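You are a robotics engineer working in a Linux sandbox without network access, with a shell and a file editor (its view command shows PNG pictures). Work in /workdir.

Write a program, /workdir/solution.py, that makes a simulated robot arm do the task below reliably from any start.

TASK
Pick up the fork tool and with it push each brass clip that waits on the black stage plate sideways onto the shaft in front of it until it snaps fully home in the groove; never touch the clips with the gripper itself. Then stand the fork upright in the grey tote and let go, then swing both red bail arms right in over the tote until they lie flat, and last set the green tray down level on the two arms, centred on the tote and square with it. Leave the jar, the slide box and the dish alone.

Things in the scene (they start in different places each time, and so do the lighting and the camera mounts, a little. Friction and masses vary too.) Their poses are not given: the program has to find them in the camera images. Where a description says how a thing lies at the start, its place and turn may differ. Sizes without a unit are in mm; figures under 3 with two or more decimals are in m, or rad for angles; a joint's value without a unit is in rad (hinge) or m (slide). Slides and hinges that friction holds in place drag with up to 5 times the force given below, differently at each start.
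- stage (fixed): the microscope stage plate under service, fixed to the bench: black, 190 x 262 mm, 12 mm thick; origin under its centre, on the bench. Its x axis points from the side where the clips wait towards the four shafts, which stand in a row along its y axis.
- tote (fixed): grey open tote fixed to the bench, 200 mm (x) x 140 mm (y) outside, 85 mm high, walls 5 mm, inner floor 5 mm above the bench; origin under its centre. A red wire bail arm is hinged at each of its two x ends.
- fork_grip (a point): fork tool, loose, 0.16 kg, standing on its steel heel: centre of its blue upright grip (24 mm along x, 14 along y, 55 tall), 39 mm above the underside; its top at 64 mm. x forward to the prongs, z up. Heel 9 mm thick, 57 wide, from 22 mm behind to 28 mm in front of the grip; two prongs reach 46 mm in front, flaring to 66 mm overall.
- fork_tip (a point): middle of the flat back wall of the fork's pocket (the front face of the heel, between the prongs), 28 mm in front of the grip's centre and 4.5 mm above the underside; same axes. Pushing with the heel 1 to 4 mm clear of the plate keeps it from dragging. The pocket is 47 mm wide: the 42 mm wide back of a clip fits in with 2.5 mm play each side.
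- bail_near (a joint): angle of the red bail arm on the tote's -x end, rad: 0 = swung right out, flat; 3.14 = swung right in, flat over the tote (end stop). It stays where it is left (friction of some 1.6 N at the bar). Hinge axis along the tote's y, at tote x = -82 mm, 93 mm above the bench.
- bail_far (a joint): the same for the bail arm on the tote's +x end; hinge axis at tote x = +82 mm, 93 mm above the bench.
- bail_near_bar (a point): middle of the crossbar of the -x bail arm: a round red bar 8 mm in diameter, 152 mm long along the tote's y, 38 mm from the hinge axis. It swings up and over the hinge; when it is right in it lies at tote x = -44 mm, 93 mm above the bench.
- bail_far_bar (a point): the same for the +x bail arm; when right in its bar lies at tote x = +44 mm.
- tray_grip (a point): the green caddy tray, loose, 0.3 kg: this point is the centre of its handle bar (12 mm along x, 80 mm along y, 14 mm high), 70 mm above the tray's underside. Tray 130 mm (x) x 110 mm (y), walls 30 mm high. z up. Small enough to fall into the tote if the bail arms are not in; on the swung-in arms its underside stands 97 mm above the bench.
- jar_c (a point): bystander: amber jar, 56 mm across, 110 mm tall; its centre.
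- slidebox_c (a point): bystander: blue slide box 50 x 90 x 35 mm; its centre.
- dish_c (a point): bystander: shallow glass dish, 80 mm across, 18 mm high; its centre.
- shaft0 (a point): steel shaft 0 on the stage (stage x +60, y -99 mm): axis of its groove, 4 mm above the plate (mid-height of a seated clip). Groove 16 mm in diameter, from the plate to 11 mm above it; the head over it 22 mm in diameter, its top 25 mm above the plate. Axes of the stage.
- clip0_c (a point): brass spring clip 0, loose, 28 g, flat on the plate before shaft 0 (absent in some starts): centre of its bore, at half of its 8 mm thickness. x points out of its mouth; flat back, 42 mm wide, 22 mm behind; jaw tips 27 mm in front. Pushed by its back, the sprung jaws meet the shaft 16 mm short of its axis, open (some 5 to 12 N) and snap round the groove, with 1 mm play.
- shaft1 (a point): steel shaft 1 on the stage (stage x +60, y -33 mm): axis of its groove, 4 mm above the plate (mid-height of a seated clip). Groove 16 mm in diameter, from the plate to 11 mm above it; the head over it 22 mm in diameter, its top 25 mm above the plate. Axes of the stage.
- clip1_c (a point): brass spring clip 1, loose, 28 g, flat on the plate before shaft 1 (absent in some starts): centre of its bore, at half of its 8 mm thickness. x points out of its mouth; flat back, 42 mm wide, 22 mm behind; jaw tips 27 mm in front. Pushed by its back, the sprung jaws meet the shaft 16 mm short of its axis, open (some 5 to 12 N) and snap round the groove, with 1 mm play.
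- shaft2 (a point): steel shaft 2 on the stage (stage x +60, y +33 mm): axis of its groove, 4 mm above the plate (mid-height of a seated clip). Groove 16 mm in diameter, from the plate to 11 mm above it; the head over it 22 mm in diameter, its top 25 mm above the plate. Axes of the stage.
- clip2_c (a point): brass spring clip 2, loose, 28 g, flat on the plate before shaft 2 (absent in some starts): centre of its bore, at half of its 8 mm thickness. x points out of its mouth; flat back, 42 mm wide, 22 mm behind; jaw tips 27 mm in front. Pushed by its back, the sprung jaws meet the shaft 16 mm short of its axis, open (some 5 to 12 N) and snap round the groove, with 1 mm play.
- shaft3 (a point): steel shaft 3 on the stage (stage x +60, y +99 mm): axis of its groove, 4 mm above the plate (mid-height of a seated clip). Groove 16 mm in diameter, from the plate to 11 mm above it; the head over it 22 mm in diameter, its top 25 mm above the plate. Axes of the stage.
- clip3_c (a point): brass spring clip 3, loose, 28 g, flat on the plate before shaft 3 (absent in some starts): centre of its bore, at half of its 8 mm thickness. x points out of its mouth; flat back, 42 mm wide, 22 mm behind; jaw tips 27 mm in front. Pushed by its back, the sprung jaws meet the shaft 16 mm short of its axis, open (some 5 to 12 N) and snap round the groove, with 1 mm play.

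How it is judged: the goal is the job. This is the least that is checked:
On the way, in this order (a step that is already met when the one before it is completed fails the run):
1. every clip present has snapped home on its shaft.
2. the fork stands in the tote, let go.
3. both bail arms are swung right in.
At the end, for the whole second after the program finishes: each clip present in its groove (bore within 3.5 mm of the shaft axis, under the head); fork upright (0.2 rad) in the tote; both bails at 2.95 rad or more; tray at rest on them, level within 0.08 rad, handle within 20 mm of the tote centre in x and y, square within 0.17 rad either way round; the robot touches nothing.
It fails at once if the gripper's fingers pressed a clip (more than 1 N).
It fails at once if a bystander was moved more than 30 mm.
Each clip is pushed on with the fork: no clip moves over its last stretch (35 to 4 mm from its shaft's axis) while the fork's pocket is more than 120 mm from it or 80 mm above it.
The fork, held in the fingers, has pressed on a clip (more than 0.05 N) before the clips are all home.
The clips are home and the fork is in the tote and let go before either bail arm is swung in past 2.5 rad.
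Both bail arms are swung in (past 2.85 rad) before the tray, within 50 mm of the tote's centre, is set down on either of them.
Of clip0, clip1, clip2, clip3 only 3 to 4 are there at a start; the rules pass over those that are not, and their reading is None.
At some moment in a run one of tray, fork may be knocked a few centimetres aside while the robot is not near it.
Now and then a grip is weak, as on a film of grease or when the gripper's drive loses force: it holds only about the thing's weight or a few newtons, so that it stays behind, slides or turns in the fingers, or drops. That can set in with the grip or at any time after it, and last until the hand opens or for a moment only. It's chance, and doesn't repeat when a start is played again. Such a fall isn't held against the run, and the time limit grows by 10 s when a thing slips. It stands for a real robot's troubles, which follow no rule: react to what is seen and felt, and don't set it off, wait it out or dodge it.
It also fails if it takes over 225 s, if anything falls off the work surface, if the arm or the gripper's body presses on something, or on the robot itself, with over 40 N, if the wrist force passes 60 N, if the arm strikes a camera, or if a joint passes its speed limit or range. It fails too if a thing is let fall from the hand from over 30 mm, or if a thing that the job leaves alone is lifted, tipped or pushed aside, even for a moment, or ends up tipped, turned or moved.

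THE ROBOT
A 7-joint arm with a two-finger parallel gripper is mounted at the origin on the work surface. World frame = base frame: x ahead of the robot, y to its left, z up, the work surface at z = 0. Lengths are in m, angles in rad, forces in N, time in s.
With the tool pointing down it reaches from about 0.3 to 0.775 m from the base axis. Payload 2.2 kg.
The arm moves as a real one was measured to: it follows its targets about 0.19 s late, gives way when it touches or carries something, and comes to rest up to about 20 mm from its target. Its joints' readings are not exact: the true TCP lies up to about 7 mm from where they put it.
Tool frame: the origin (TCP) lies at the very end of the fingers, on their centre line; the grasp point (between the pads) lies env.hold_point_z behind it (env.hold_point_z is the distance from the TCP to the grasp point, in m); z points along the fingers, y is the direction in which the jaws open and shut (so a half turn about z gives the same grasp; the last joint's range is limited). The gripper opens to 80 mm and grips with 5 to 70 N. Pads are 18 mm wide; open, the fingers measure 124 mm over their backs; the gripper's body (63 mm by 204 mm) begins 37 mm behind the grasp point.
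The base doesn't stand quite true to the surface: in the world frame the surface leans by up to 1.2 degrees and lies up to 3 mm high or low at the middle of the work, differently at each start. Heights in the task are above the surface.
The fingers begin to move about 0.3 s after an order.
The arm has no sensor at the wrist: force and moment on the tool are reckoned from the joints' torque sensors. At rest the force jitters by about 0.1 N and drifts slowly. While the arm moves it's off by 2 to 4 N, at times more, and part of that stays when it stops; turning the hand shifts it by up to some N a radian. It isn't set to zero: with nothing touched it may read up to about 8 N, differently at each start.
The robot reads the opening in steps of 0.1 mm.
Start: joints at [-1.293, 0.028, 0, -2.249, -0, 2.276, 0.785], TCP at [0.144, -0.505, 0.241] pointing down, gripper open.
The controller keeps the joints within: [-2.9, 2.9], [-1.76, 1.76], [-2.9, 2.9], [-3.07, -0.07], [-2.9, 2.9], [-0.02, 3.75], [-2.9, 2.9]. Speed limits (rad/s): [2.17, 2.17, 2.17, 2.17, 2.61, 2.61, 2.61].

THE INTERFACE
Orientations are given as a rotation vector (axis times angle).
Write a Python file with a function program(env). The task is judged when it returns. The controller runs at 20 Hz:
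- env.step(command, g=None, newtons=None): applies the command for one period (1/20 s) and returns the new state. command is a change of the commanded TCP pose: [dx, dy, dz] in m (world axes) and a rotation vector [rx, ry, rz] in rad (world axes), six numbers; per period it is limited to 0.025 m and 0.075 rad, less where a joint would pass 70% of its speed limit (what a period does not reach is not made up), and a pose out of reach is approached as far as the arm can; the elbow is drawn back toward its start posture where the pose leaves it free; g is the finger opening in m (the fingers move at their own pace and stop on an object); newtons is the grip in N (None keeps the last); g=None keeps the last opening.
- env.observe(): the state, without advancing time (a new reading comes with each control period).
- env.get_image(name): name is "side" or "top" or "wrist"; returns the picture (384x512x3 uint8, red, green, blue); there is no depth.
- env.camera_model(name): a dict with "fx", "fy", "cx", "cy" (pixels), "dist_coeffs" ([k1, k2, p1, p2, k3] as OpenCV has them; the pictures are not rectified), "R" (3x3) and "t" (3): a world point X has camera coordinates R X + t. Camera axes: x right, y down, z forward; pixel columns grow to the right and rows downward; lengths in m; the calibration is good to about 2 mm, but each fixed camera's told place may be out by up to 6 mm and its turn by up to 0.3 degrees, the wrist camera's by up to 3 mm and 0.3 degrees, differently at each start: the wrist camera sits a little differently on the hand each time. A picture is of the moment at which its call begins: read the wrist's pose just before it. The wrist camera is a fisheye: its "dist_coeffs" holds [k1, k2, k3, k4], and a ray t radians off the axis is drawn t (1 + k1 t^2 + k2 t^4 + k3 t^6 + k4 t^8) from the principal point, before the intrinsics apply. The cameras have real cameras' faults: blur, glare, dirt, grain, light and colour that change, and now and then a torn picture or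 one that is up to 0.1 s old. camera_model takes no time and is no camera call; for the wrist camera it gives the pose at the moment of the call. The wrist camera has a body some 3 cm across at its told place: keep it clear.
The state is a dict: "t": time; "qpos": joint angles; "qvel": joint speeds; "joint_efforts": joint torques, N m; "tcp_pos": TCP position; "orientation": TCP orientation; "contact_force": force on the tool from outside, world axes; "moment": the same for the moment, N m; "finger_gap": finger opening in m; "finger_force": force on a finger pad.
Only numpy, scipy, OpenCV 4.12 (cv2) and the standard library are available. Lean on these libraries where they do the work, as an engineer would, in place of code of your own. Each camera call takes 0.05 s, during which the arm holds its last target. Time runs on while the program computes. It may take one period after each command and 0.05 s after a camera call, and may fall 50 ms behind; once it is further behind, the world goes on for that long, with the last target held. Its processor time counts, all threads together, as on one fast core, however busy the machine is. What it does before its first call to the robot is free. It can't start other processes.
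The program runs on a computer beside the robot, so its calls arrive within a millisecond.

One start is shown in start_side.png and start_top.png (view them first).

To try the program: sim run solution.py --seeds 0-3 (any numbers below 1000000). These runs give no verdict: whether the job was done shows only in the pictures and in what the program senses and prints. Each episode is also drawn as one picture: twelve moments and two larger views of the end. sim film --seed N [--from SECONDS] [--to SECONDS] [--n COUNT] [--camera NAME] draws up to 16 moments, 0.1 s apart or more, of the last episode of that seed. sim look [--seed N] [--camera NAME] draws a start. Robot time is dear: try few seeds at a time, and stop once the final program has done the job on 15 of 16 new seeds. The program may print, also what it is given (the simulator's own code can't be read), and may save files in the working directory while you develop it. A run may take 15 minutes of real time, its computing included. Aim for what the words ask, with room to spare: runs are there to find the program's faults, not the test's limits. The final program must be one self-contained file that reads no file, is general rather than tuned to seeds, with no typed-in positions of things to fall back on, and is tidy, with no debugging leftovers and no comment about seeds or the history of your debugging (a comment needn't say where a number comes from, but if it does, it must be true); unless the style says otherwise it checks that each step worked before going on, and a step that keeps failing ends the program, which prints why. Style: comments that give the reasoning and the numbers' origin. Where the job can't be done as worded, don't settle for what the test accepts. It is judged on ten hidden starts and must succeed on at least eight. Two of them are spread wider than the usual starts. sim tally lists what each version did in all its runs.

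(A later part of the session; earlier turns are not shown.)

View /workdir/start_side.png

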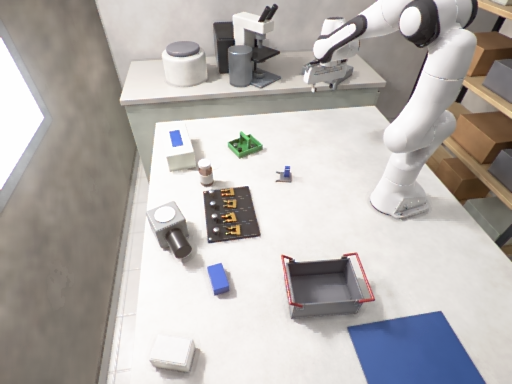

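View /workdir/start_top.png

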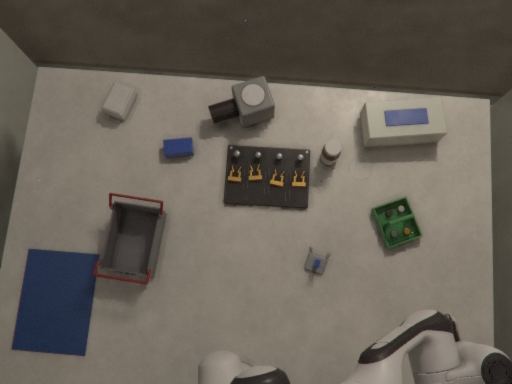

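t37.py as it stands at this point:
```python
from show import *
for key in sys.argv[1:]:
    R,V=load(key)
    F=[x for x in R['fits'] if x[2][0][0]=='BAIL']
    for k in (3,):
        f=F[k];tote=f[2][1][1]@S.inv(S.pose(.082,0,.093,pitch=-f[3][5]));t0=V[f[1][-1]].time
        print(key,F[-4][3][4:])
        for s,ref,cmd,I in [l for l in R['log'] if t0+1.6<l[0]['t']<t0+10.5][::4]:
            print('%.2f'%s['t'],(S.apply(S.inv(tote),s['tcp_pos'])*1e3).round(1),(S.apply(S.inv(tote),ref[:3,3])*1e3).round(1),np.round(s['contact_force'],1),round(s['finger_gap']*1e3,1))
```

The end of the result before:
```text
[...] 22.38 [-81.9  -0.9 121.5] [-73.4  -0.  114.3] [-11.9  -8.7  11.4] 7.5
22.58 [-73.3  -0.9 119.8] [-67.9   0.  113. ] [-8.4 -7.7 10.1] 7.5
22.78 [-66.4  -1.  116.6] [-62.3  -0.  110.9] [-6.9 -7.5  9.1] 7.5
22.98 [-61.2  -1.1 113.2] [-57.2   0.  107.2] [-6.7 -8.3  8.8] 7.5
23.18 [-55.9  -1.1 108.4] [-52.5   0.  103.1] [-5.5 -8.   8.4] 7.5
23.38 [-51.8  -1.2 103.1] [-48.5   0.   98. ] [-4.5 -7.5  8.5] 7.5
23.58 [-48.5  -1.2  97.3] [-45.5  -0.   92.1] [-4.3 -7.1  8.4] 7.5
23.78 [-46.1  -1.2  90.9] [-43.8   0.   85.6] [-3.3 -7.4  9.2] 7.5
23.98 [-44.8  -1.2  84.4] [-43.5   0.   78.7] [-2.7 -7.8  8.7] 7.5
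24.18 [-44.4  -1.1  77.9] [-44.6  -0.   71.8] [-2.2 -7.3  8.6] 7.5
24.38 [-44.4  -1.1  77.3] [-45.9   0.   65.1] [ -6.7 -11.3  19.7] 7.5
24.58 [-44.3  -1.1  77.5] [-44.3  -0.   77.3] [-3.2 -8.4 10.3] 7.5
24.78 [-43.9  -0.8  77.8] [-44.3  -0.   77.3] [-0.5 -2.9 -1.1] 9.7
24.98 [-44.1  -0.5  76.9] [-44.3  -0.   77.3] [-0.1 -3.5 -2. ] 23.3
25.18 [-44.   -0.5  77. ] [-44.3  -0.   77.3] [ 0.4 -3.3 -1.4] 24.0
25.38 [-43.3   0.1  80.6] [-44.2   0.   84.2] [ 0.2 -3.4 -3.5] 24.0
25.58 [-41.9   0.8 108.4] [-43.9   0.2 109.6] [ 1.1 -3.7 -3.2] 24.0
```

```bash
cd /workdir && sed -i 's/for k in (3,)/for k in (4,)/; s/t0+10.5/t0+13/; s/\[::4\]/[::7]/' t37.py; python3 t37.py 71269 | cut -c1-100; sed -n '1,420p' part_job.py
```

```bash
cd /workdir && sed -n '421,$p' part_job.py; awk 'length>120{print FILENAME": "FNR": "length}' solution.py
```

```text
71269 [0.1202 0.2855]
29.13 [45.4  0.1 99.1] [45.5  0.  98. ] [ 1.3 -4.5 -1.8] 24.0
29.48 [45.4  0.1 99.1] [45.5  0.  98. ] [ 1.  -4.4 -1.8] 24.0
29.83 [45.5  0.1 99.1] [45.5  0.  98. ] [ 1.6 -4.5 -1.7] 24.0
30.18 [45.4  0.2 99. ] [45.5  0.  98. ] [ 1.6 -4.2 -1.9] 24.0
30.53 [45.5  0.3 99. ] [45.5  0.  98. ] [ 1.5 -4.3 -1.6] 13.2
30.88 [45.8  0.4 98.7] [46.2 -0.  92.9] [ 3.5 -3.2 -7.7] 7.5
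31.23 [47.4  0.5 90.9] [50.6  0.  81.7] [  4.6  -3.1 -11.5] 7.5
31.58 [51.5  0.5 81.8] [48.6  0.  86.9] [-2.3 -4.4  1.1] 7.5
31.93 [50.1  0.6 88.5] [48.6  0.  86.9] [ 0.9 -4.3 -1.5] 23.3
32.28 [48.5  1.4 87.1] [48.7  0.  87.4] [ 0.8 -3.3 -1.2] 24.0
32.63 [48.6  1.3 87.3] [48.8  0.  88.1] [ 0.5 -3.4 -1.7] 24.0
32.98 [48.6  1.3 87.4] [48.8  0.  88.1] [ 0.4 -3.5 -1.4] 24.0
33.33 [48.5  1.1 87.4] [48.8  0.  88.1] [ 0.3 -3.7 -1.5] 24.0
33.68 [48.6  0.9 87.6] [48.8  0.  88.1] [ 0.6 -3.9 -1.2] 24.0
34.03 [48.6  0.7 87.7] [48.8  0.  88.1] [ 0.3 -3.6 -1. ] 24.0
34.38 [50.4  0.6 88.4] [48.8  0.  88.1] [-0.1 -3.1  0.8] 7.5
34.73 [50.9  0.6 87.1] [53.7  0.  81. ] [ 5.1  0.8 -8.8] 7.5
35.08 [56.8  0.9 78.6] [63.4  0.  73.7] [ 6.5  0.1 -8.8] 7.5
35.43 [64.7  1.  71.7] [74.7  0.  70.5] [10.5 -0.7 -4.6] 7.5
35.78 [74.2  1.2 67.1] [86.1  0.  70.8] [11.5 -1.   1.2] 7.5
36.13 [84.   1.3 65.1] [96.6 -0.  74. ] [10.6 -0.2  6.2] 7.5
36.48 [96.5  1.3 68.2] [105.6   0.   78.3] [ 4.9 -2.  12. ] 7.5
36.83 [108.    1.3  75.7] [113.8   0.   84.1] [ 2.8 -2.3  8.5] 7.5
37.18 [115.7   1.4  85.2] [120.2  -0.   93.4] [ 2.3 -3.   9.1] 7.5
37.53 [121.    1.4  97.6] [122.4  -0.  105.1] [-1.  -1.8  7.7] 7.5
37.88 [122.1   1.4 103.7] [121.3   0.  103.1] [ 0.2 -0.7 -1. ] 7.5
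38.23 [121.6  -0.3 103.9] [121.3   0.  103.1] [ 1.2 -3.1 -2.1] 22.0
38.58 [121.5  -0.3 103.8] [121.1   0.  102. ] [ 1.  -2.7 -2.5] 24.0
38.93 [114.7   0.9  64.1] [116.1   0.2  63. ] [ 0.7 -4.6 -2.7] 24.0
39.28 [111.3   0.1  24.2] [111.1   0.4  24. ] [ 0.2 -3.1 -1.6] 24.0
39.63 [114.2 -24.   13.8] [115.6 -25.3   9.8] [ 0.1 -2.8 -3.7] 24.0
39.98 [127.2 -80.1 -21.5] [126.  -81.8 -19. ] [ 0.7 -2.2 -0.4] 24.0
40.33 [126.2 -85.5 -19.6] [126.4 -83.5 -19.9] [ 1.4 -1.7 -0.8] 24.0
from part_vis import *
# ---------------------------------------------------------------- the close look

def measure_stage(view, guess):
    """The stage seen from above. A hard shadow can pass for the plate's edge, so the shafts' heads,
    which are what the clips must meet, have a say in the last step. Also returns the lesser share seen."""
    spread = [.02, .02, .008, .1, .015, .015]
    p, _ = fit([view], lambda p: [(PLATE, guess @ pose(*p), "dark")], np.zeros(6), spread, (14, 8, 4, 2))
    p, share = fit([view], lambda p: [(PLATE, guess @ pose(*p), "dark"), (HEAD_TOPS, guess @ pose(*p), "light")],
                   p, spread, (4, 3, 2, 2))
    return guess @ pose(*p), share.min()


def clip_template(x, y):
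    distance = CLIP.distance(np.stack([x, y, np.full_like(x, 7.75)], axis=-1) * MM)
    return against(distance < 0, distance < 5 * MM)


def measure_clip(view, stage, lane):
    """The clip in a lane as (x, y, yaw) on the stage, and how strongly its outline shows."""
    cell = 1.5 * MM
    plan, points = view.plan("brass", stage @ pose(0, LANES[lane], PLATE_TOP + 8 * MM), .099, .06, cell)
    plan[view.hidden(points.reshape(-1, 3)).reshape(plan.shape)] = 0
    score, yaws = best_match(np.maximum(plan, 0), clip_template, .036, cell, np.radians(np.arange(-48, 49, 8)))
    points = apply(inv(stage), points)
    # The neighbouring lanes are 66 mm away, and no clip gets past its shaft.
    score[(np.abs(points[..., 1] - LANES[lane]) > .028) | (np.abs(points[..., 0] - .01) > .06)] = -1
    rough = peak(score, yaws, points)

    def parts(p):
        return [(CLIP, stage @ pose(p[0], p[1], PLATE_TOP, p[2]), "clip")]

    p, share = fit([view], parts, [*rough[:2, 3], yaw_of(rough)], [.004, .004, .15], (3, 2, 2))
    return p, share[0] * contrast([view], parts(p))


def measure_grip(views, guess, spread):
    p, share = fit(views, lambda p: [(GRIP, guess @ pose(*p), "blue")], np.zeros(6), spread)
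    return guess @ pose(*p), share[0]


def heel_yaw(views, fork, spread):
    """How far the fork is turned from a pose, by its heel, and the share of the heel's outline seen.
    An edge may be taken for a shadow or a reflection beside it, but those run the same way."""
    p, share = fit(views, lambda p: [(HEEL, fork @ pose(p[0], p[1], 0, p[2]), "light")], np.zeros(3),
                   [MM, MM, spread], (5, 3, 2, 2))
    return p[2], share[0]


def measure_fork(views, guess):
    """A standing fork: its place by the blue grip, its yaw by the heel."""
    fork, _ = measure_grip(views, guess, [.004, .004, .002, .15, .01, .01])
    return measure_grip(views, fork @ pose(yaw=heel_yaw(views, fork, .15)[0]), [.004, .004, .002, .002, .01, .01])


def measure_held_fork(view, guess):
    """The fork's pose in the tool frame when it has just been taken. The pads centre it, so it can only
    lie off towards the camera and in height; the grip's top and foot, seen at different slants, give
    both. (The grip's width would too, but it seems to change with the light.)"""
    p, _ = fit([view], lambda p: [(GRIP_ENDS, view.tcp @ shifted(guess, p), "blue")], np.zeros(3),
               [.004, .0005, .003], bloom=.01)
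    return shifted(guess, p)


def measure_creep(view, taken):
    """How far the fork has slid down between the pads and swung about their middle, 9 mm behind the
    TCP; also its pose in the tool frame now, and the share of the outline seen."""
    def held(p):
        return pose(z=-9 * MM, pitch=p[1]) @ pose(z=9 * MM + p[0]) @ taken

    p, share = fit([view], lambda p: [(GRIP_ENDS, view.tcp @ held(p), "blue")], np.zeros(2), [.005, .05], bloom=.01)
    return *p, held(p), share[0]


def spot_fork(view, ground):
    """Where on the ground frame, near its origin, the fork stands: a small, lone patch of blue."""
    cell = 2 * MM
    blue, points = view.plan("blue", ground @ pose(z=38 * MM), .12, .12, cell)
    ring = cv2.circle(np.zeros((49, 49), np.uint8), (24, 24), 22, 1, 2)
    blue = cv2.blur(np.maximum(blue, 0), (7, 7))
    score = blue - cv2.dilate(blue, ring)
    i = np.unravel_index(np.argmax(score), score.shape)
    if score[i] < .05:
        return None
    patch = (blue > .5 * blue[i]) & (norm(points - points[i], axis=-1) < .035)
    return apply(inv(ground), points[patch].mean(axis=0))[:2]


def facing(views, fork):
    """Above 0 if the prongs show at the fork's front, below 0 if at its back."""
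    return contrast(views, [(PRONGS, fork, "any")]) - contrast(views, [(PRONGS, fork @ pose(yaw=np.pi), "any")])


def bail_pose(tote, end, angle):
    """Frame of the bail arm at the tote's -x (end 0) or +x (end 1) end: x from hinge to bar."""
    return tote @ pose(yaw=np.pi * (1 - end)) @ pose(82 * MM, 0, 93 * MM, pitch=-angle)


def measure_tote(view, guess, angles=None):
    """The tote's pose, both bail angles and the lesser share seen, from the red bail arms; the grey
    rim's highlights mislead. Without angles, the guess is a rough one and the arms are swung out."""
    def parts(p):
        return [(BAIL, bail_pose(guess @ pose(*p[:4]), end, p[4 + end]), "red") for end in (0, 1)]

    if angles is None:
        p, share = max((fit([view], parts, [0, 0, 0, 0, a, a], [.015, .015, .005, .1, .4, .4], (12, 8, 4, 2, 2))
                        for a in (.3, .9)), key=lambda f: f[1].sum())
    else:
        p, share = fit([view], parts, [0, 0, 0, 0, *angles], [.003, .003, .003, .02, .1, .1], (6, 4, 2, 2))
    return guess @ pose(*p[:4]), p[4:], share.min()


def sweep_bails(view, tote):
    """Each bail's angle, searched over its whole swing."""
    trials = np.linspace(0, np.pi, 64)
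    return np.array([trials[np.argmax([contrast([view], [(BAIL, bail_pose(tote, end, a), "red")]) for a in trials])]
                     for end in (0, 1)])


def measure_tray(views, guess, spread):
    p, share = fit(views, lambda p: [(TRAY, guess @ pose(*p), "green")], np.zeros(6), spread, (10, 6, 3, 2, 2))
    return guess @ pose(*p), share[0]


def tilt(T, ground):
    return np.arccos(np.clip(T[:3, 2] @ ground[:3, 2], -1, 1))


# ---------------------------------------------------------------- planning a push

TIP = pose(28 * MM)         # underside of the fork at the pocket's back wall
CLIP_BACK = 22 * MM
LINED_UP = 36 * MM          # bore to shaft when the clip has to be in line: jaw tips 27, groove radius 8


def push_path(clip, lane, bias):
    """(x, y, yaw) of the pocket on the stage: behind the clip, on its back, and in line with the shaft.
    The fork stays as straight as it can, as its heel passes close by the other clips; a clip up to
    0.2 rad askew is squared by the pocket itself. bias shifts the approach sideways."""
    x, y, yaw = clip
    askew = np.clip(yaw, -.2, .2)
    back = pose(x, y, 0, yaw) @ pose(-CLIP_BACK, yaw=-askew)
    # The prongs are 18 mm long and come down 4 mm behind the clip's hindmost corner.
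    entry = apply(back, [-(22 + 21 * abs(np.sin(askew))) * MM, bias, 0])
    seat = apply(back, [0, bias, 0])
    ready = max(SHAFT_X - CLIP_BACK - LINED_UP, min(seat[0] + 8 * MM, SHAFT_X - CLIP_BACK - 18 * MM), seat[0] + MM)
    return np.array([[*entry[:2], yaw - askew], [*seat[:2], yaw - askew], [ready, LANES[lane], 0]])


def plan_push(clips, lane):
    """The path with the least sideways bias that keeps the fork off the other clips, and its cost.
    The flared prongs gather a clip that is up to 7 mm off their middle."""
    plans, rim = [], HEEL.points[HEEL.points[:, 2] < 8.7 * MM]
    for bias in np.array([0, 1.5, -1.5, 3, -3]) * MM:
        path = push_path(clips[lane], lane, bias)
        way = np.vstack([np.linspace(a, b, 5) for a, b in zip(path, path[1:])])
        swept = np.vstack([apply(pose(x, y, 0, yaw) @ inv(TIP), rim) for x, y, yaw in way])
        swept[:, 2] = 7.75 * MM
        room = min([CLIP.distance(apply(inv(pose(x, y, 0, yaw)), swept)).min()
                    for other, (x, y, yaw) in clips.items() if abs(other - lane) == 1], default=1)
        plans.append((abs(bias) + 2 * max(2.5 * MM - room, 0), path))
    return min(plans, key=lambda plan: plan[0])


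def is_home(clip, lane):
    # A clip that has not snapped stands 7 mm or more short; seen at a slant, a seated one reads up to
    # 2 mm long and to the side.
    return -2.5 * MM < clip[0] - SHAFT_X < 6 * MM and abs(clip[1] - LANES[lane]) < 5 * MM


# ---------------------------------------------------------------- the job

# The fork is held by its front and back faces, high up. The pads then bear the push squarely, the long
# side of the hand lies along the push, clear of the tote and the jar beside the stage, and the hand's
# body (46 mm above the TCP) stays 9 mm above the tote's rim when the fork stands inside.
FORK_HOLD = 43 * MM
WORKING_TURN = np.pi / 2
HOVER = 16 * MM             # of the heel over the plate: 8 mm above the clips, more than it may slide unnoticed
SKIM = 2 * MM               # the same while pushing; the task asks for 1 to 4 mm
TRAY_HOLD = 60 * MM         # the pads (18 mm) then cover the handle bar, 63 to 77 mm up
BAIL_LENGTH = 38 * MM
FLAT = .25                  # rad; under this a bar is too near the tote's rim to be taken mid-pad
CAMERA = np.array([.0845, -.0225, -.0942])  # the wrist camera's place in the tool frame, as camera_model has it
NEAREST, FURTHEST = .33, .7     # from the base axis, for free moves: well within the reach of 0.3 to 0.775
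TRIES = 5


class Job:
    def __init__(self, env):
        self.env, self.arm = env, Arm(env)
        self.camera_error = np.zeros(3)
        self.stage = self.tote = self.tray = None       # world poses
        self.fork_place = None      # where the fork was last known to stand
        self.bails = None           # both angles
        self.clips = {}             # lane: (x, y, yaw) on the stage
        self.clip_strength = None   # how strongly a clip's outline shows in this light, from above
        self.held = None            # pose in the tool frame of what is carried
        self.taken = None           # the same when the fingers closed

    def say(self, text):
        print(f"{self.arm.state['t']:6.1f} s  {text}")

    # ---- looking and moving

    def look(self, camera="wrist"):
        frames = [self.env.get_image(camera)]
        self.arm.state = self.env.observe()
        model, tcp = dict(self.env.camera_model(camera)), self.arm.tcp
        frames += [self.env.get_image(camera) for _ in range(2)]
        if camera != "wrist":
            return View(frames, model, False)
        model["t"] = model["t"] + model["R"] @ tcp[:3, :3] @ self.camera_error
        view = View(frames, model, True, tcp)
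        view.screens = [(HAND_SCREEN, tcp)] + [(FINGER, tcp @ pose(yaw=side) @ pose(y=self.arm.gap / 2 + 7 * MM))
                                               for side in (0, np.pi)]
        return view

    def calibrate(self):
        """Corrects the wrist camera's told place by where it sees the open finger pads."""
        view = self.look()
        view.screens = []
        p, share = fit([view], lambda p: [(PADS, view.tcp @ pose(*p), "dark")], PADS_MEAN_FIT,
                       [3 * MM] * 3, (4, 3, 2, 2))
        if share[0] > .7:
            self.camera_error = p - PADS_MEAN_FIT

    def go(self, goal, speed=.3, tolerance=1 * MM):
        self.arm.move(goal, speed)
        self.arm.settle(tolerance)

    def rise(self, height):
        """Straight up until the TCP is at least this high."""
        lack = height - self.arm.ref[2, 3]
        if lack > 0:
            self.arm.move(shifted(self.arm.ref, [0, 0, lack]), .2)

    def view_from(self, point, height, yaw):
        """A picture with the camera over a point. The empty hand gets there above everything (the jar
        is 110 mm tall, a bail arm on end 135)."""
        goal = hand(*point[:2], height, yaw) @ pose(*-CAMERA[:2])
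        goal[:2, 3] *= np.clip(norm(goal[:2, 3]), NEAREST, FURTHEST) / norm(goal[:2, 3])
        self.rise(min(height, .16))
        self.go(goal, tolerance=5 * MM)
        return self.look()

    def views_of(self, T, height):
        """Pictures of the stage or the tote, for as long as more are wanted. Each is from another
        place, as glare and dirt on the lens hide something else from each."""
        for x, y in ((0, 0), (-.05, 0), (0, -.04)):
            yield self.view_from(apply(T, [x, y, 0]), height, yaw_of(T) + WORKING_TURN)

    def reach_down(self, goal):
        """Lowers the open hand round a thing; gives up if the fingers land on something. Moving alone
        shifts the force reading by up to 5 N."""
        arm, zero = self.arm, self.arm.force(4)[2]
        if arm.probe(goal, .08, lambda: arm.force()[2] - zero > 12):
            return False
        arm.settle()
        return True

    def touch_down(self, distance, speed=.02):
        """Creeps down until the ground bears 5 N; returns whether it did. The force reading has an
        unknown offset that changes when the arm starts off, so it is zeroed once under way."""
        arm, up, readings = self.arm, self.stage[:3, 2], []

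        def touched():
            readings.append(arm.force(1))
            return len(readings) > 7 and (arm.force() - np.mean(readings[3:7], axis=0)) @ up > 5

        return arm.probe(shifted(arm.ref, -distance * up), speed, touched)

    def grip(self, width, newtons):
        """Closes the fingers; if they stop at the expected width, watches that they stay there."""
        arm = self.arm
        arm.fingers(0, newtons)
        gap = arm.gap
        if abs(gap - width) > 2.5 * MM:
            return False

        def watch():
            if abs(arm.gap - gap) > 2 * MM:
                arm.watch = None
                raise Slip(f"the fingers went from {gap / MM:.1f} to {arm.gap / MM:.1f} mm")

        arm.watch = watch
        return True

    def release(self, opening):
        self.arm.watch = self.held = None
        self.arm.fingers(opening)

    def carry(self, goal, speed=.2):
        self.arm.move(goal @ inv(self.held), speed)

    @property
    def carried(self):
        return self.arm.tcp @ self.held

    def let_go_after(self, slip):
        """Stands down what may still hang in the fingers and opens them; returns about where it is.
        The hand goes at most 8 mm lower than where it took the thing, so it stays above the clips."""
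        self.say(f"slip: {slip}")
        self.arm.watch = None
        self.arm.wait(.3)
        if self.arm.gap > 5 * MM:
            height = apply(inv(self.stage) @ self.arm.ref, self.taken[:3, 3])[2]
            self.touch_down(height + 8 * MM, .04)
        where = self.carried
        self.release(.06)
        return where

    # ---- the scene

    def survey(self):
        self.calibrate()
        top, side = self.look("top"), self.look("side")     # while the arm is still out of the way
        self.tray, self.fork_place = rough_tray(top), rough_fork(top)
        if not any(self.survey_tote(rough_tote(view)) for view in (top, side)):
            raise Failure("the tote's bail arms are not to be made out")
        if not any(self.survey_stage(rough_stage(view)) for view in (top, side)):
            raise Failure("the stage, with at least three clips on it, is not to be made out")
        # The tote leans with the bench, as the stage does.
        self.tote[:3, :3] = (self.stage @ pose(yaw=yaw_of(self.tote) - yaw_of(self.stage)))[:3, :3]
        self.say(f"clips in lanes {list(self.clips)}, bail arms at {self.bails.round(2)} rad")

    def survey_tote(self, guess):
        for view in self.views_of(guess, .22):
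            self.tote, self.bails, share = measure_tote(view, guess)
            if share > .5:
                return True
        return False

    def survey_stage(self, guess):
        """A lane counts as empty once it has looked so in two pictures. An empty lane's best outline
        is about a twentieth as strong as a clip's."""
        looks = []
        for view in self.views_of(guess, .16):
            if not looks:
                self.stage, share = measure_stage(view, guess)
                if share < .4:
                    continue
                # One picture gives the plate's lean only to about 0.02 rad; the tote, which stands on
                # the same bench some 0.3 m to the side, gives it better.
                _, y, z = apply(inv(self.stage), self.tote[:3, 3])
                self.stage = self.stage @ pose(roll=y * z / (y * y + .05 ** 2))
            view.screens.append((HEADS, self.stage))
            looks.append([measure_clip(view, self.stage, lane) for lane in range(4)])
            best = [max(found, key=lambda f: f[1]) for found in zip(*looks)]
            self.clip_strength = np.median([strength for _, strength in best])
            self.clips = {i: clip for i, (clip, strength) in enumerate(best) if strength > .3 * self.clip_strength}
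            if len(self.clips) == 4 or (len(self.clips) == 3 and len(looks) > 1):
                return True
        return False

    def on_bench(self, point):
        """The stage's frame, moved along the bench to lie under a world point."""
        x, y, _ = apply(inv(self.stage), [*point[:2], 0])
        return self.stage @ pose(x, y)

    def hand_room(self, tcp):
        """Distance of the hand and its camera from the tote and its bail arms."""
        points = [apply(self.tote, TOTE.points)]
        points += [apply(bail_pose(self.tote, end, angle), BAIL.points) for end, angle in enumerate(self.bails)]
        return HAND_BODY.distance(apply(inv(tcp), np.vstack(points))).min() - BAIL.radius

    # ---- the fork

    def find_fork(self):
        """The fork's pose and the picture it was found in: first where it was last known to be, then
        wherever the fixed cameras see a patch of blue."""
        yaw = yaw_of(self.arm.ref)
        for camera in (None, "top", "side"):
            place = rough_fork(self.look(camera)) if camera else self.fork_place
            view = self.view_from(place, .155, yaw)
            spot = spot_fork(view, self.on_bench(place))
            if spot is None:
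                continue
            ground = self.on_bench(place) @ pose(*spot)
            if PLATE.distance(apply(inv(self.stage), ground[:3, 3])) < MM:
                ground = ground @ pose(z=PLATE_TOP)
            elif TOTE.distance(apply(inv(self.tote), ground[:3, 3] + [0, 0, .04])) < 0:
                ground = ground @ pose(z=5 * MM)
            # The grip alone hardly tells its sides from its ends, so the heel has a say.
            fits = [measure_grip([view], ground @ pose(yaw=a), [.006, .006, .002, .4, .02, .02])
                    for a in np.arange(4) * np.pi / 4]
            fork, share = max(((T @ pose(yaw=a), share) for T, share in fits for a in (0, np.pi)),
                              key=lambda f: contrast([view], [(GRIP, f[0], "blue"), (HEEL, f[0], "any")]))
            if share > .5:
                self.fork_place = fork[:2, 3]
                return (fork if facing([view], fork) > 0 else fork @ pose(yaw=np.pi)), view
        raise Failure("no upright fork is to be seen")

    def grasp_for(self, fork):
        """The turn of the hand on the fork: the working one if the tote and the last joint allow it."""
        def cost(turn):
            tcp = fork @ hand(z=FORK_HOLD, yaw=turn)
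            wrist = abs(unwound(tcp) - wrist_zero(tcp))
            trouble = max(8 * MM - self.hand_room(tcp), 0) + max(wrist - 2.65, 0)     # the joint ends at 2.9
            return trouble, turn != WORKING_TURN, wrist

        return min((WORKING_TURN, 0, np.pi, -np.pi / 2), key=cost)

    def check_fork(self):
        """A picture of the fork in the hand. A little creep is taken into account; more raises Slip."""
        view = self.look()
        slide, swing, now, share = measure_creep(view, self.taken)
        if share < .3:
            raise Slip("the fork is not in its place in the fingers")
        if abs(slide) > 7 * MM or abs(swing) > .1:      # that swing lifts one prong 6 mm above the other
            raise Slip(f"the fork has slid {slide / MM:.0f} mm and swung {swing:.2f} rad")
        self.held[:3, 3] = self.along_sight(now, self.held[2, 3])[:3, 3]
        fork = view.tcp @ self.held
        view.screens += [(GRIP, fork), (HEEL, fork), (HEADS, self.stage), (TOTE, self.tote)]
        view.screens += [(BAIL_SCREEN, bail_pose(self.tote, end, angle)) for end, angle in enumerate(self.bails)]
        return view

    @staticmethod
    def along_sight(held, depth):
        """The held fork slid along the camera's line of sight to its foot, to a given depth under the
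        TCP. The picture fixes that line well and the depth poorly; touch gives the depth."""
```

```text
        sight = apply(held, [0, 0, 10 * MM]) + [7 * MM, 0, 0] - CAMERA
        return shifted(held, np.array([sight[0] / sight[2], 0, 1]) * (depth - held[2, 3]))

    def pick_fork(self, any_way=False):
        """Ends with the fork in the hand, just lifted. For pushing it has to be taken the working way
        and from level ground; if it does not stand so, it is first moved to a free place."""
        arm = self.arm
        for _ in range(TRIES):
            fork, first = self.find_fork()
            turn = self.grasp_for(fork)
            arm.fingers(.055, wait=False)
            self.go(fork @ hand(z=.105, yaw=turn), tolerance=3 * MM)
            second = self.look()
            fork, share = measure_fork([first, second], fork)
            if share < .4 or facing([first, second], fork) < 0:
                self.say("the second look at the fork does not bear out the first")
                continue
            # Square to the bench, whose lean is better known than the small fork's.
            upright = shifted(self.stage, fork[:3, 3] - self.stage[:3, 3]) @ pose(yaw=yaw_of(fork) - yaw_of(self.stage))
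            grasp = upright @ hand(z=FORK_HOLD, yaw=turn)
            if not (self.reach_down(grasp) and self.grip(24 * MM if abs(np.sin(turn)) > .5 else 14 * MM, 70)):
                self.say("the fingers missed the fork's grip")
                self.release(.06)
                continue
            self.taken = measure_held_fork(self.look(), inv(hand(z=FORK_HOLD, yaw=turn)))
            self.held = self.taken.copy()
            try:
                self.go(shifted(arm.ref, [0, 0, .03]), .1, 3 * MM)
                self.check_fork()
                # After a slip it may stand on a clip or on the plate's edge.
                on_stage = PLATE.distance(apply(inv(self.stage) @ fork, HEEL.points) * [1, 1, 0]).min() < MM
                if any_way or (turn == WORKING_TURN and not on_stage):
                    return
                self.move_fork_to_free_place()
            except Slip as slip:
                self.fork_place = self.let_go_after(slip)[:2, 3]
        raise Failure("the fork could not be picked up")

    def travel_with_fork(self, goal):
        """Carries the fork to a pose, as low as what lies on the way allows: a low fall does no harm."""
        start = self.arm.ref @ self.held
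        way = [shifted(start, s * difference(goal, start)) for s in np.linspace(0, 1, 16)]
        height = max(start[2, 3], goal[2, 3])
        # The prongs reach 57 mm from the grip; the tray's 30 mm walls reach 85 mm, its 77 mm handle 40.
        to_tray = min(norm(T[:2, 3] - self.tray[:2, 3]) for T in way)
        if to_tray < .15:
            height = max(height, self.tray[2, 3] + (.045 if to_tray > .11 else .095))
        # With the heel 55 mm up, the hand's body clears a bail arm on end.
        if min(self.hand_room(T @ inv(self.held)) for T in way) < 12 * MM:
            height = max(height, self.tote[2, 3] + .055)
        if height > start[2, 3] + 5 * MM:
            self.carry(shifted(start, [0, 0, height - start[2, 3]]))
        if height > goal[2, 3] + 5 * MM:
            self.carry(shifted(goal, [0, 0, height - goal[2, 3]]))
        self.carry(goal)

    def move_fork_to_free_place(self):
        """Stands the fork on the bench before the stage, facing it, away from the tote and the tray."""
        self.say("moving the fork to where it can be taken the working way")
        places = [self.stage @ pose(-.17, y) for y in np.arange(-.15, .16, .03)]
        place = max(places, key=lambda T: min(self.hand_room(T @ hand(z=FORK_HOLD, yaw=WORKING_TURN)),
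                                              norm(T[:2, 3] - self.tray[:2, 3]) - .12, .08) - .01 * abs(T[1, 3]))
        self.travel_with_fork(place @ pose(z=.02))
        self.touch_down(.03, .03)
        self.release(.055)
        self.fork_place = place[:2, 3]

    # ---- the clips

    def pocket(self, x, y, yaw, clear):
        """World pose of the fork with its pocket at a place on the stage, this far above the plate."""
        return self.stage @ pose(x, y, PLATE_TOP + clear, yaw) @ inv(TIP)

    def pocket_now(self):
        return (inv(self.stage) @ self.carried @ TIP)[:3, 3]

    def look_at_clip(self, lane):
        """Checks the fork and measures a lane's clip (None if too little of it shows); also returns
        the picture. From this close a clip shows about half as strongly as from above."""
        self.arm.settle()
        view = self.check_fork()
        clip, strength = measure_clip(view, self.stage, lane)
        return (clip if strength > .3 * self.clip_strength else None), view

    def find_clip(self, lane):
        """The same with the fork hovering. A tote close to the stage can hide the outer lane from the
        camera, so the hand draws back towards the middle until the clip shows."""
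        for _ in range(TRIES):
            clip, view = self.look_at_clip(lane)
            if clip is not None:
                return clip, view
            x, y, _ = self.pocket_now()
            self.carry(self.pocket(x - .01, y - np.sign(LANES[lane]) * .015, 0, HOVER))
        raise Failure(f"clip {lane} is not to be seen")

    def take_aim(self, lane):
        """Measures fork and clip in one picture, from just behind the clip.
        The joint readings are off by a few mm, differently from place to place. A clip that still lies
        at its known yaw has not been touched, so where it now seems to be shows that error."""
        clip, view = self.find_clip(lane)
        change = clip - self.clips[lane]
        if abs(change[2]) < .06 and np.hypot(*change[:2]) < 8 * MM:
            self.stage = self.stage @ pose(*change[:2])
        else:
            self.clips[lane] = clip
        # An earlier push or a slip may have shoved a waiting neighbour.
        for other in {lane - 1, lane + 1} & self.clips.keys():
            if not is_home(self.clips[other], other):
                clip, strength = measure_clip(view, self.stage, other)
                if strength > .5 * self.clip_strength and norm((clip - self.clips[other])[:2]) > 6 * MM:
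                    self.clips[other] = clip
        # Friction can lock the fork a little askew between the pads; the heel shows well on the plate.
        askew, share = heel_yaw([view], view.tcp @ self.held, .06)
        if share > .5:
            self.held, self.taken = self.held @ pose(yaw=askew), self.taken @ pose(yaw=askew)

    def push_clip(self, lane):
        # The fork changes lanes behind all the clips: should it slip there, it shoves none of them.
        behind = min(x for x, _, _ in self.clips.values()) - CLIP_BACK - 27 * MM
        x, y, _ = self.pocket_now()
        if x > behind:
            self.travel_with_fork(self.pocket(behind, y, 0, HOVER))
        _, y, yaw = plan_push(self.clips, lane)[1][0]
        self.travel_with_fork(self.pocket(behind, y, yaw, HOVER))
        self.take_aim(lane)
        if is_home(self.clips[lane], lane):
            return
        entry, seat, ready = plan_push(self.clips, lane)[1]

        # The push wants the height to about 1 mm, so the plate is felt for. A clip is 8 mm thick.
        self.carry(self.pocket(*entry, HOVER), .06)
        if not self.touch_down(HOVER + 12 * MM):
            raise Slip("the fork does not reach the plate")
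        felt = self.pocket_now()[2] - PLATE_TOP
        if felt > 4.5 * MM:
            raise Slip(f"the fork met something {felt / MM:.0f} mm above the plate")
        self.held = self.along_sight(self.held, self.held[2, 3] + felt)
        self.carry(self.pocket(*entry, SKIM), .03)
        self.arm.settle()
        self.carry(self.pocket(*seat, SKIM), .03)
        self.carry(self.pocket(*ready, SKIM), .025)

        # The jaws only gather a shaft within some 5 mm of their middle: see that the clip has come
        # along. If it is hidden, the force limit has to catch a miss.
        clip, _ = self.look_at_clip(lane)
        x, y, _ = self.pocket_now()
        ahead, aside, yaw = np.zeros(3) if clip is None else clip - [x + CLIP_BACK, y, 0]
        if abs(ahead) < 4.5 * MM and abs(aside) < 7 * MM and abs(yaw) < .15:
            # More than the pocket's play to one side can only be an error in where the fork is taken to be.
            line = LANES[lane] - (aside - np.clip(aside, -2 * MM, 2 * MM))
            self.carry(self.pocket(x + 3 * MM, line, 0, SKIM), .02)
            self.snap(line)

        # Back out until the prongs (18 mm) are off the clip.
        x, y, _ = self.pocket_now()
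        self.carry(self.pocket(x - .02, y, 0, SKIM), .06)
        self.carry(self.pocket(x - .02, y, 0, HOVER), .06)
        self.clips[lane], _ = self.find_clip(lane)

    def snap(self, line):
        """Pushes until the clip is against the shaft. The arm gives way, so the reference runs well past
        the end; the measured place and force decide when to stop."""
        arm, home, forces = self.arm, SHAFT_X - CLIP_BACK, []

        def done():
            forces.append(-arm.force() @ self.stage[:3, 0])
            push, short = forces[-1] - np.mean(forces[:8]), home - self.pocket_now()[0]
            # Opening the jaws takes up to 12 N, further out; twice that is a jam.
            return short < -5 * MM or (short < 3 * MM and push > 10) or push > 24

        arm.probe(self.pocket(home + .03, line, 0, SKIM) @ inv(self.held), .02, done)

    def seat_clips(self):
        tries = dict.fromkeys(self.clips, 0)
        while waiting := [lane for lane, clip in self.clips.items() if not is_home(clip, lane)]:
            if self.held is None:
                self.pick_fork()
            # A clip with its neighbours out of the way goes first; among equals, work towards the tote.
            here = self.pocket_now()[1]
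            lane = min(waiting, key=lambda i: (plan_push(self.clips, i)[0]
                                               + .002 * (LANES[i] + abs(LANES[i] - here) / 2)))
            if tries[lane] == TRIES:
                raise Failure(f"clip {lane} will not go home")
            tries[lane] += 1
            try:
                self.push_clip(lane)
                x, y, _ = self.clips[lane]
                self.say(f"clip {lane} lies {np.hypot(x - SHAFT_X, y - LANES[lane]) / MM:.1f} mm from its shaft's axis")
            except Slip as slip:
                self.fork_place = self.let_go_after(slip)[:2, 3]

    # ---- the tote

    def fork_into_tote(self):
        """Over the long wall, 20 mm above it, between the bail arms. The hand lies across the tote, a
        little short of the middle, which keeps the camera from the far bail arm."""
        arm = self.arm
        local = apply(inv(self.tote), self.carried[:3, 3])
        self.carry(shifted(arm.ref @ self.held, [0, 0, .105 - local[2]]))

        def over(y, z):
            return self.tote @ hand(-.02, y, z + FORK_HOLD)

        # The heel's middle is 12 mm ahead of the grip.
        middle = -apply(inv(self.tote) @ over(0, 0) @ self.held, [12 * MM, 0, 0])[1]
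        arm.move(over(np.sign(local[1]) * .14, .105), .25)
        self.go(over(middle, .105), .25, 3 * MM)
        arm.move(over(middle, .03), .12)      # high enough for a fork that has slid down in the fingers
        if not self.touch_down(.04):
            raise Slip("the fork does not reach the tote's floor")
        self.fork_place = self.carried[:2, 3]
        self.release(.05)

    def stow_fork(self):
        for _ in range(TRIES):
            if self.held is None:
                self.pick_fork(any_way=True)
            try:
                self.fork_into_tote()
            except Slip as slip:
                self.fork_place = self.let_go_after(slip)[:2, 3]
            self.rise(.18)
            fork, _ = self.find_fork()
            x, y, z = apply(inv(self.tote), fork[:3, 3])
            if abs(x) < .095 and abs(y) < .065:
                if z > .015 or tilt(fork, self.tote) > .15:
                    raise Failure("the fork leans in the tote, where the hand cannot reach it")
                self.say("the fork stands in the tote")
                return
        raise Failure("the fork could not be put into the tote")

    def look_at_bails(self):
        for view in self.views_of(self.tote, .2):
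            tote, bails, share = measure_tote(view, self.tote, sweep_bails(view, self.tote))
            if share > .4:
                self.tote, self.bails = tote, bails
                return
        raise Failure("the tote's bail arms are not to be made out")

    def at_bar(self, end, angle, depth):
        """Tool pose with the fingertips this far below a bail's bar."""
        x, _, z = apply(inv(self.tote) @ bail_pose(self.tote, end, angle), [BAIL_LENGTH, 0, 0])
        return self.tote @ hand(x, 0, z - depth, np.pi / 2)

    def lead_bar(self, end, finish):
        """Takes the bar lightly, so that it can turn between the pads, and leads it round the hinge, up
        to an angle or until it stops. Returns whether the fingers kept hold of it."""
        arm, hinge, speed = self.arm, bail_pose(self.tote, end, 0), .9      # rad/s
        start = angle = wanted = np.clip(self.bails[end], 0, np.pi)
        # The bar goes mid-pad, unless the inner finger would then land on the tote's rim, 8 mm under the hinge.
        depth = 11 * MM if start > FLAT else (5 + 20 * start) * MM
        if not self.reach_down(self.at_bar(end, start, depth)):
            return False
        arm.fingers(0, 20)
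        on_arc, zero, drags = arm.ref, arm.force(4), []
        while arm.gap > 4 * MM and angle < finish and wanted - angle < 1:
            x, _, z = apply(inv(hinge), arm.tcp[:3, 3])
            angle, wanted = np.pi / 2 - np.arctan2(x, z + depth), wanted + speed * DT
            outward, _, tangent = bail_pose(self.tote, end, angle)[:3, :3].T
            drags.append((zero - arm.force(1)) @ tangent)
            if angle > 2.9 and drags[-1] > np.percentile(drags, 75) + 6:    # the end stop
                break
            # The arm gives about 1 mm a newton, so a stiff hinge (up to 8 N) holds the hand well back.
            # That lag is laid out along the tangent, where it does not tear at the bar. The bar rolls on
            # the pad that pushes it, towards the fingertip, so over the top the hand also bears down on it.
            lag = BAIL_LENGTH * min(wanted - angle, .45)
            on_arc = self.at_bar(end, angle, depth)
            arm.ref = shifted(on_arc, lag * (tangent - .6 * np.sin(angle) ** 2 * outward))
            rate = np.r_[tangent * BAIL_LENGTH * speed, 0, 0, 0]
            arm.step(True, rate, rate)
        arm.ref, self.bails[end], kept = on_arc, angle, arm.gap > 4 * MM
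        arm.fingers(.024)
        return kept

    def swing_bail(self, end):
        self.rise(.17)
        self.arm.fingers(.024, wait=False)
        self.go(self.at_bar(end, self.bails[end], -.04), tolerance=2 * MM)
        self.tote, self.bails, _ = measure_tote(self.look(), self.tote, self.bails)
        # Only the fingertips reach a bar that lies flat: it is raised a little and taken again, deeper.
        raised = self.bails[end] > FLAT or self.lead_bar(end, 2 * FLAT)
        return raised and self.lead_bar(end, np.pi + .2)    # past the end stop, which is felt

    def close_bails(self):
        self.look_at_bails()
        for _ in range(TRIES):
            # The pictures give the angle to about 0.05 rad; flat is 3.14.
            for end in np.flatnonzero(self.bails < 3.02):
                if not self.swing_bail(end):
                    self.say("the fingers lost a bail arm's bar")
                    break
            self.look_at_bails()
            self.say(f"bail arms at {self.bails.round(2)} rad")
            if self.bails.min() >= 3.02:
                return
        raise Failure("the bail arms will not lie flat")

    # ---- the tray

    def find_tray(self, place):
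        """The tray's pose, on the bench or on the bail arms, and the picture it was found in."""
        for camera in (None, "top", "side"):
            if camera:
                place = rough_tray(self.look(camera))[:2, 3]
            on_tote = norm(place - self.tote[:2, 3]) < .2
            view = self.view_from(place, .26 if on_tote else .18, yaw_of(self.arm.ref))
            fits = []
            for height in (0, 97 * MM)[:1 + on_tote]:
                ground = self.on_bench(place) @ pose(z=height)
                green, points = view.plan("green", ground @ pose(z=25 * MM), .2, .2, CELL)
                rough = ground @ match_tray(green, apply(inv(ground), points))
                fits += [measure_tray([view], rough @ pose(yaw=a), [.01, .01, .006, .15, .05, .05])
                         for a in (0, np.pi / 2)]
            tray, share = max(fits, key=lambda f: f[1])
            if share > .6:
                return tray, view
        raise Failure("the tray is not to be seen")

    def check_tray(self):
        """Measures how the tray hangs; raises Slip if it is not about as it was taken."""
        self.arm.settle(3 * MM)
        view = self.look()
        nominal = view.tcp @ self.taken
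        tray, share = measure_tray([view], nominal, [.002, .006, .006, .02, .02, .1])
        moved = norm(tray[:3, 3] - nominal[:3, 3])
        self.held[:3, 3] = apply(inv(view.tcp), tray[:3, 3])
        if share < .45 or moved > 10 * MM or tilt(tray, nominal) > .08:
            raise Slip(f"the tray has moved {moved / MM:.0f} mm and turned {tilt(tray, nominal):.2f} rad")

    def move_tray(self, tray, first):
        arm = self.arm
        if np.cos(yaw_of(tray) - yaw_of(self.tote)) < 0:
            tray = tray @ pose(yaw=np.pi)
        arm.fingers(.05, wait=False)
        self.go(tray @ hand(z=.115, yaw=np.pi / 2), tolerance=3 * MM)
        tray, share = measure_tray([first, self.look()], tray, [.004, .004, .003, .05, .01, .01])
        if share < .5:
            self.say("the tray has moved since the first look")
            return
        grasp = hand(z=TRAY_HOLD, yaw=np.pi / 2)
        if not (self.reach_down(tray @ grasp) and self.grip(12 * MM, 70)):
            self.say("the fingers missed the tray's handle")
            self.release(.05)
            return
        self.held, self.taken = inv(grasp), inv(grasp)

        def at(x, y, z):
            return self.tote @ pose(x, y, z)

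        x, y, z = apply(inv(self.tote), tray[:3, 3])
        self.carry(shifted(tray, [0, 0, .025]), .1)
        self.check_tray()
        if z < .05:
            # Low over the free bench before the stage (half the plate and half the tray's diagonal make
            # 0.18 m), away from the jar and the dish; then up beside the tote, 20 mm above the bail arms.
            beside = at(-.03, np.sign(y) * .165, .045)
            for T in (shifted(tray, [0, 0, .045]), beside):
                back = min(-.19 - apply(inv(self.stage), T[:3, 3])[0], 0)
                self.carry(shifted(T, max(back, NEAREST - T[0, 3]) * self.stage[:3, 0]), .25)
            self.carry(shifted(arm.ref @ self.held, [0, 0, .075]))
            self.check_tray()
        self.carry(at(0, 0, .117))
        self.check_tray()
        self.carry(at(0, 0, .11), .05)
        if not self.touch_down(.03):
            raise Slip("the tray does not come to rest on the bail arms")
        self.tray = self.carried
        self.release(.05)

    def place_tray(self):
        self.tray = rough_tray(self.look("top"))      # it may have been knocked since the start
        for attempt in range(TRIES + 1):
            self.rise(self.tray[2, 3] + .12)
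            self.tray, view = self.find_tray(self.tray[:2, 3])
            local = inv(self.tote) @ self.tray
            x, y, z = local[:3, 3]
            askew = abs(wrap(2 * yaw_of(local)) / 2)
            # Within 60% of what the task allows, to leave room for the error of the measurement.
            if max(abs(x), abs(y)) < .012 and abs(z - .097) < .008 and askew < .1 and tilt(self.tray, self.tote) < .05:
                self.say(f"the tray rests on the arms, {np.hypot(x, y) / MM:.1f} mm off centre, {askew:.2f} rad askew")
                return
            if attempt < TRIES:
                try:
                    self.move_tray(self.tray, view)
                except Slip as slip:
                    self.tray = self.let_go_after(slip)
        raise Failure("the tray could not be set on the bail arms")


def program(env):
    job = Job(env)
    try:
        job.survey()
        job.seat_clips()
        job.stow_fork()
        job.close_bails()
        job.place_tray()
        job.say("done")
    except Failure as failure:
        job.say(f"stopped: {failure}")
```

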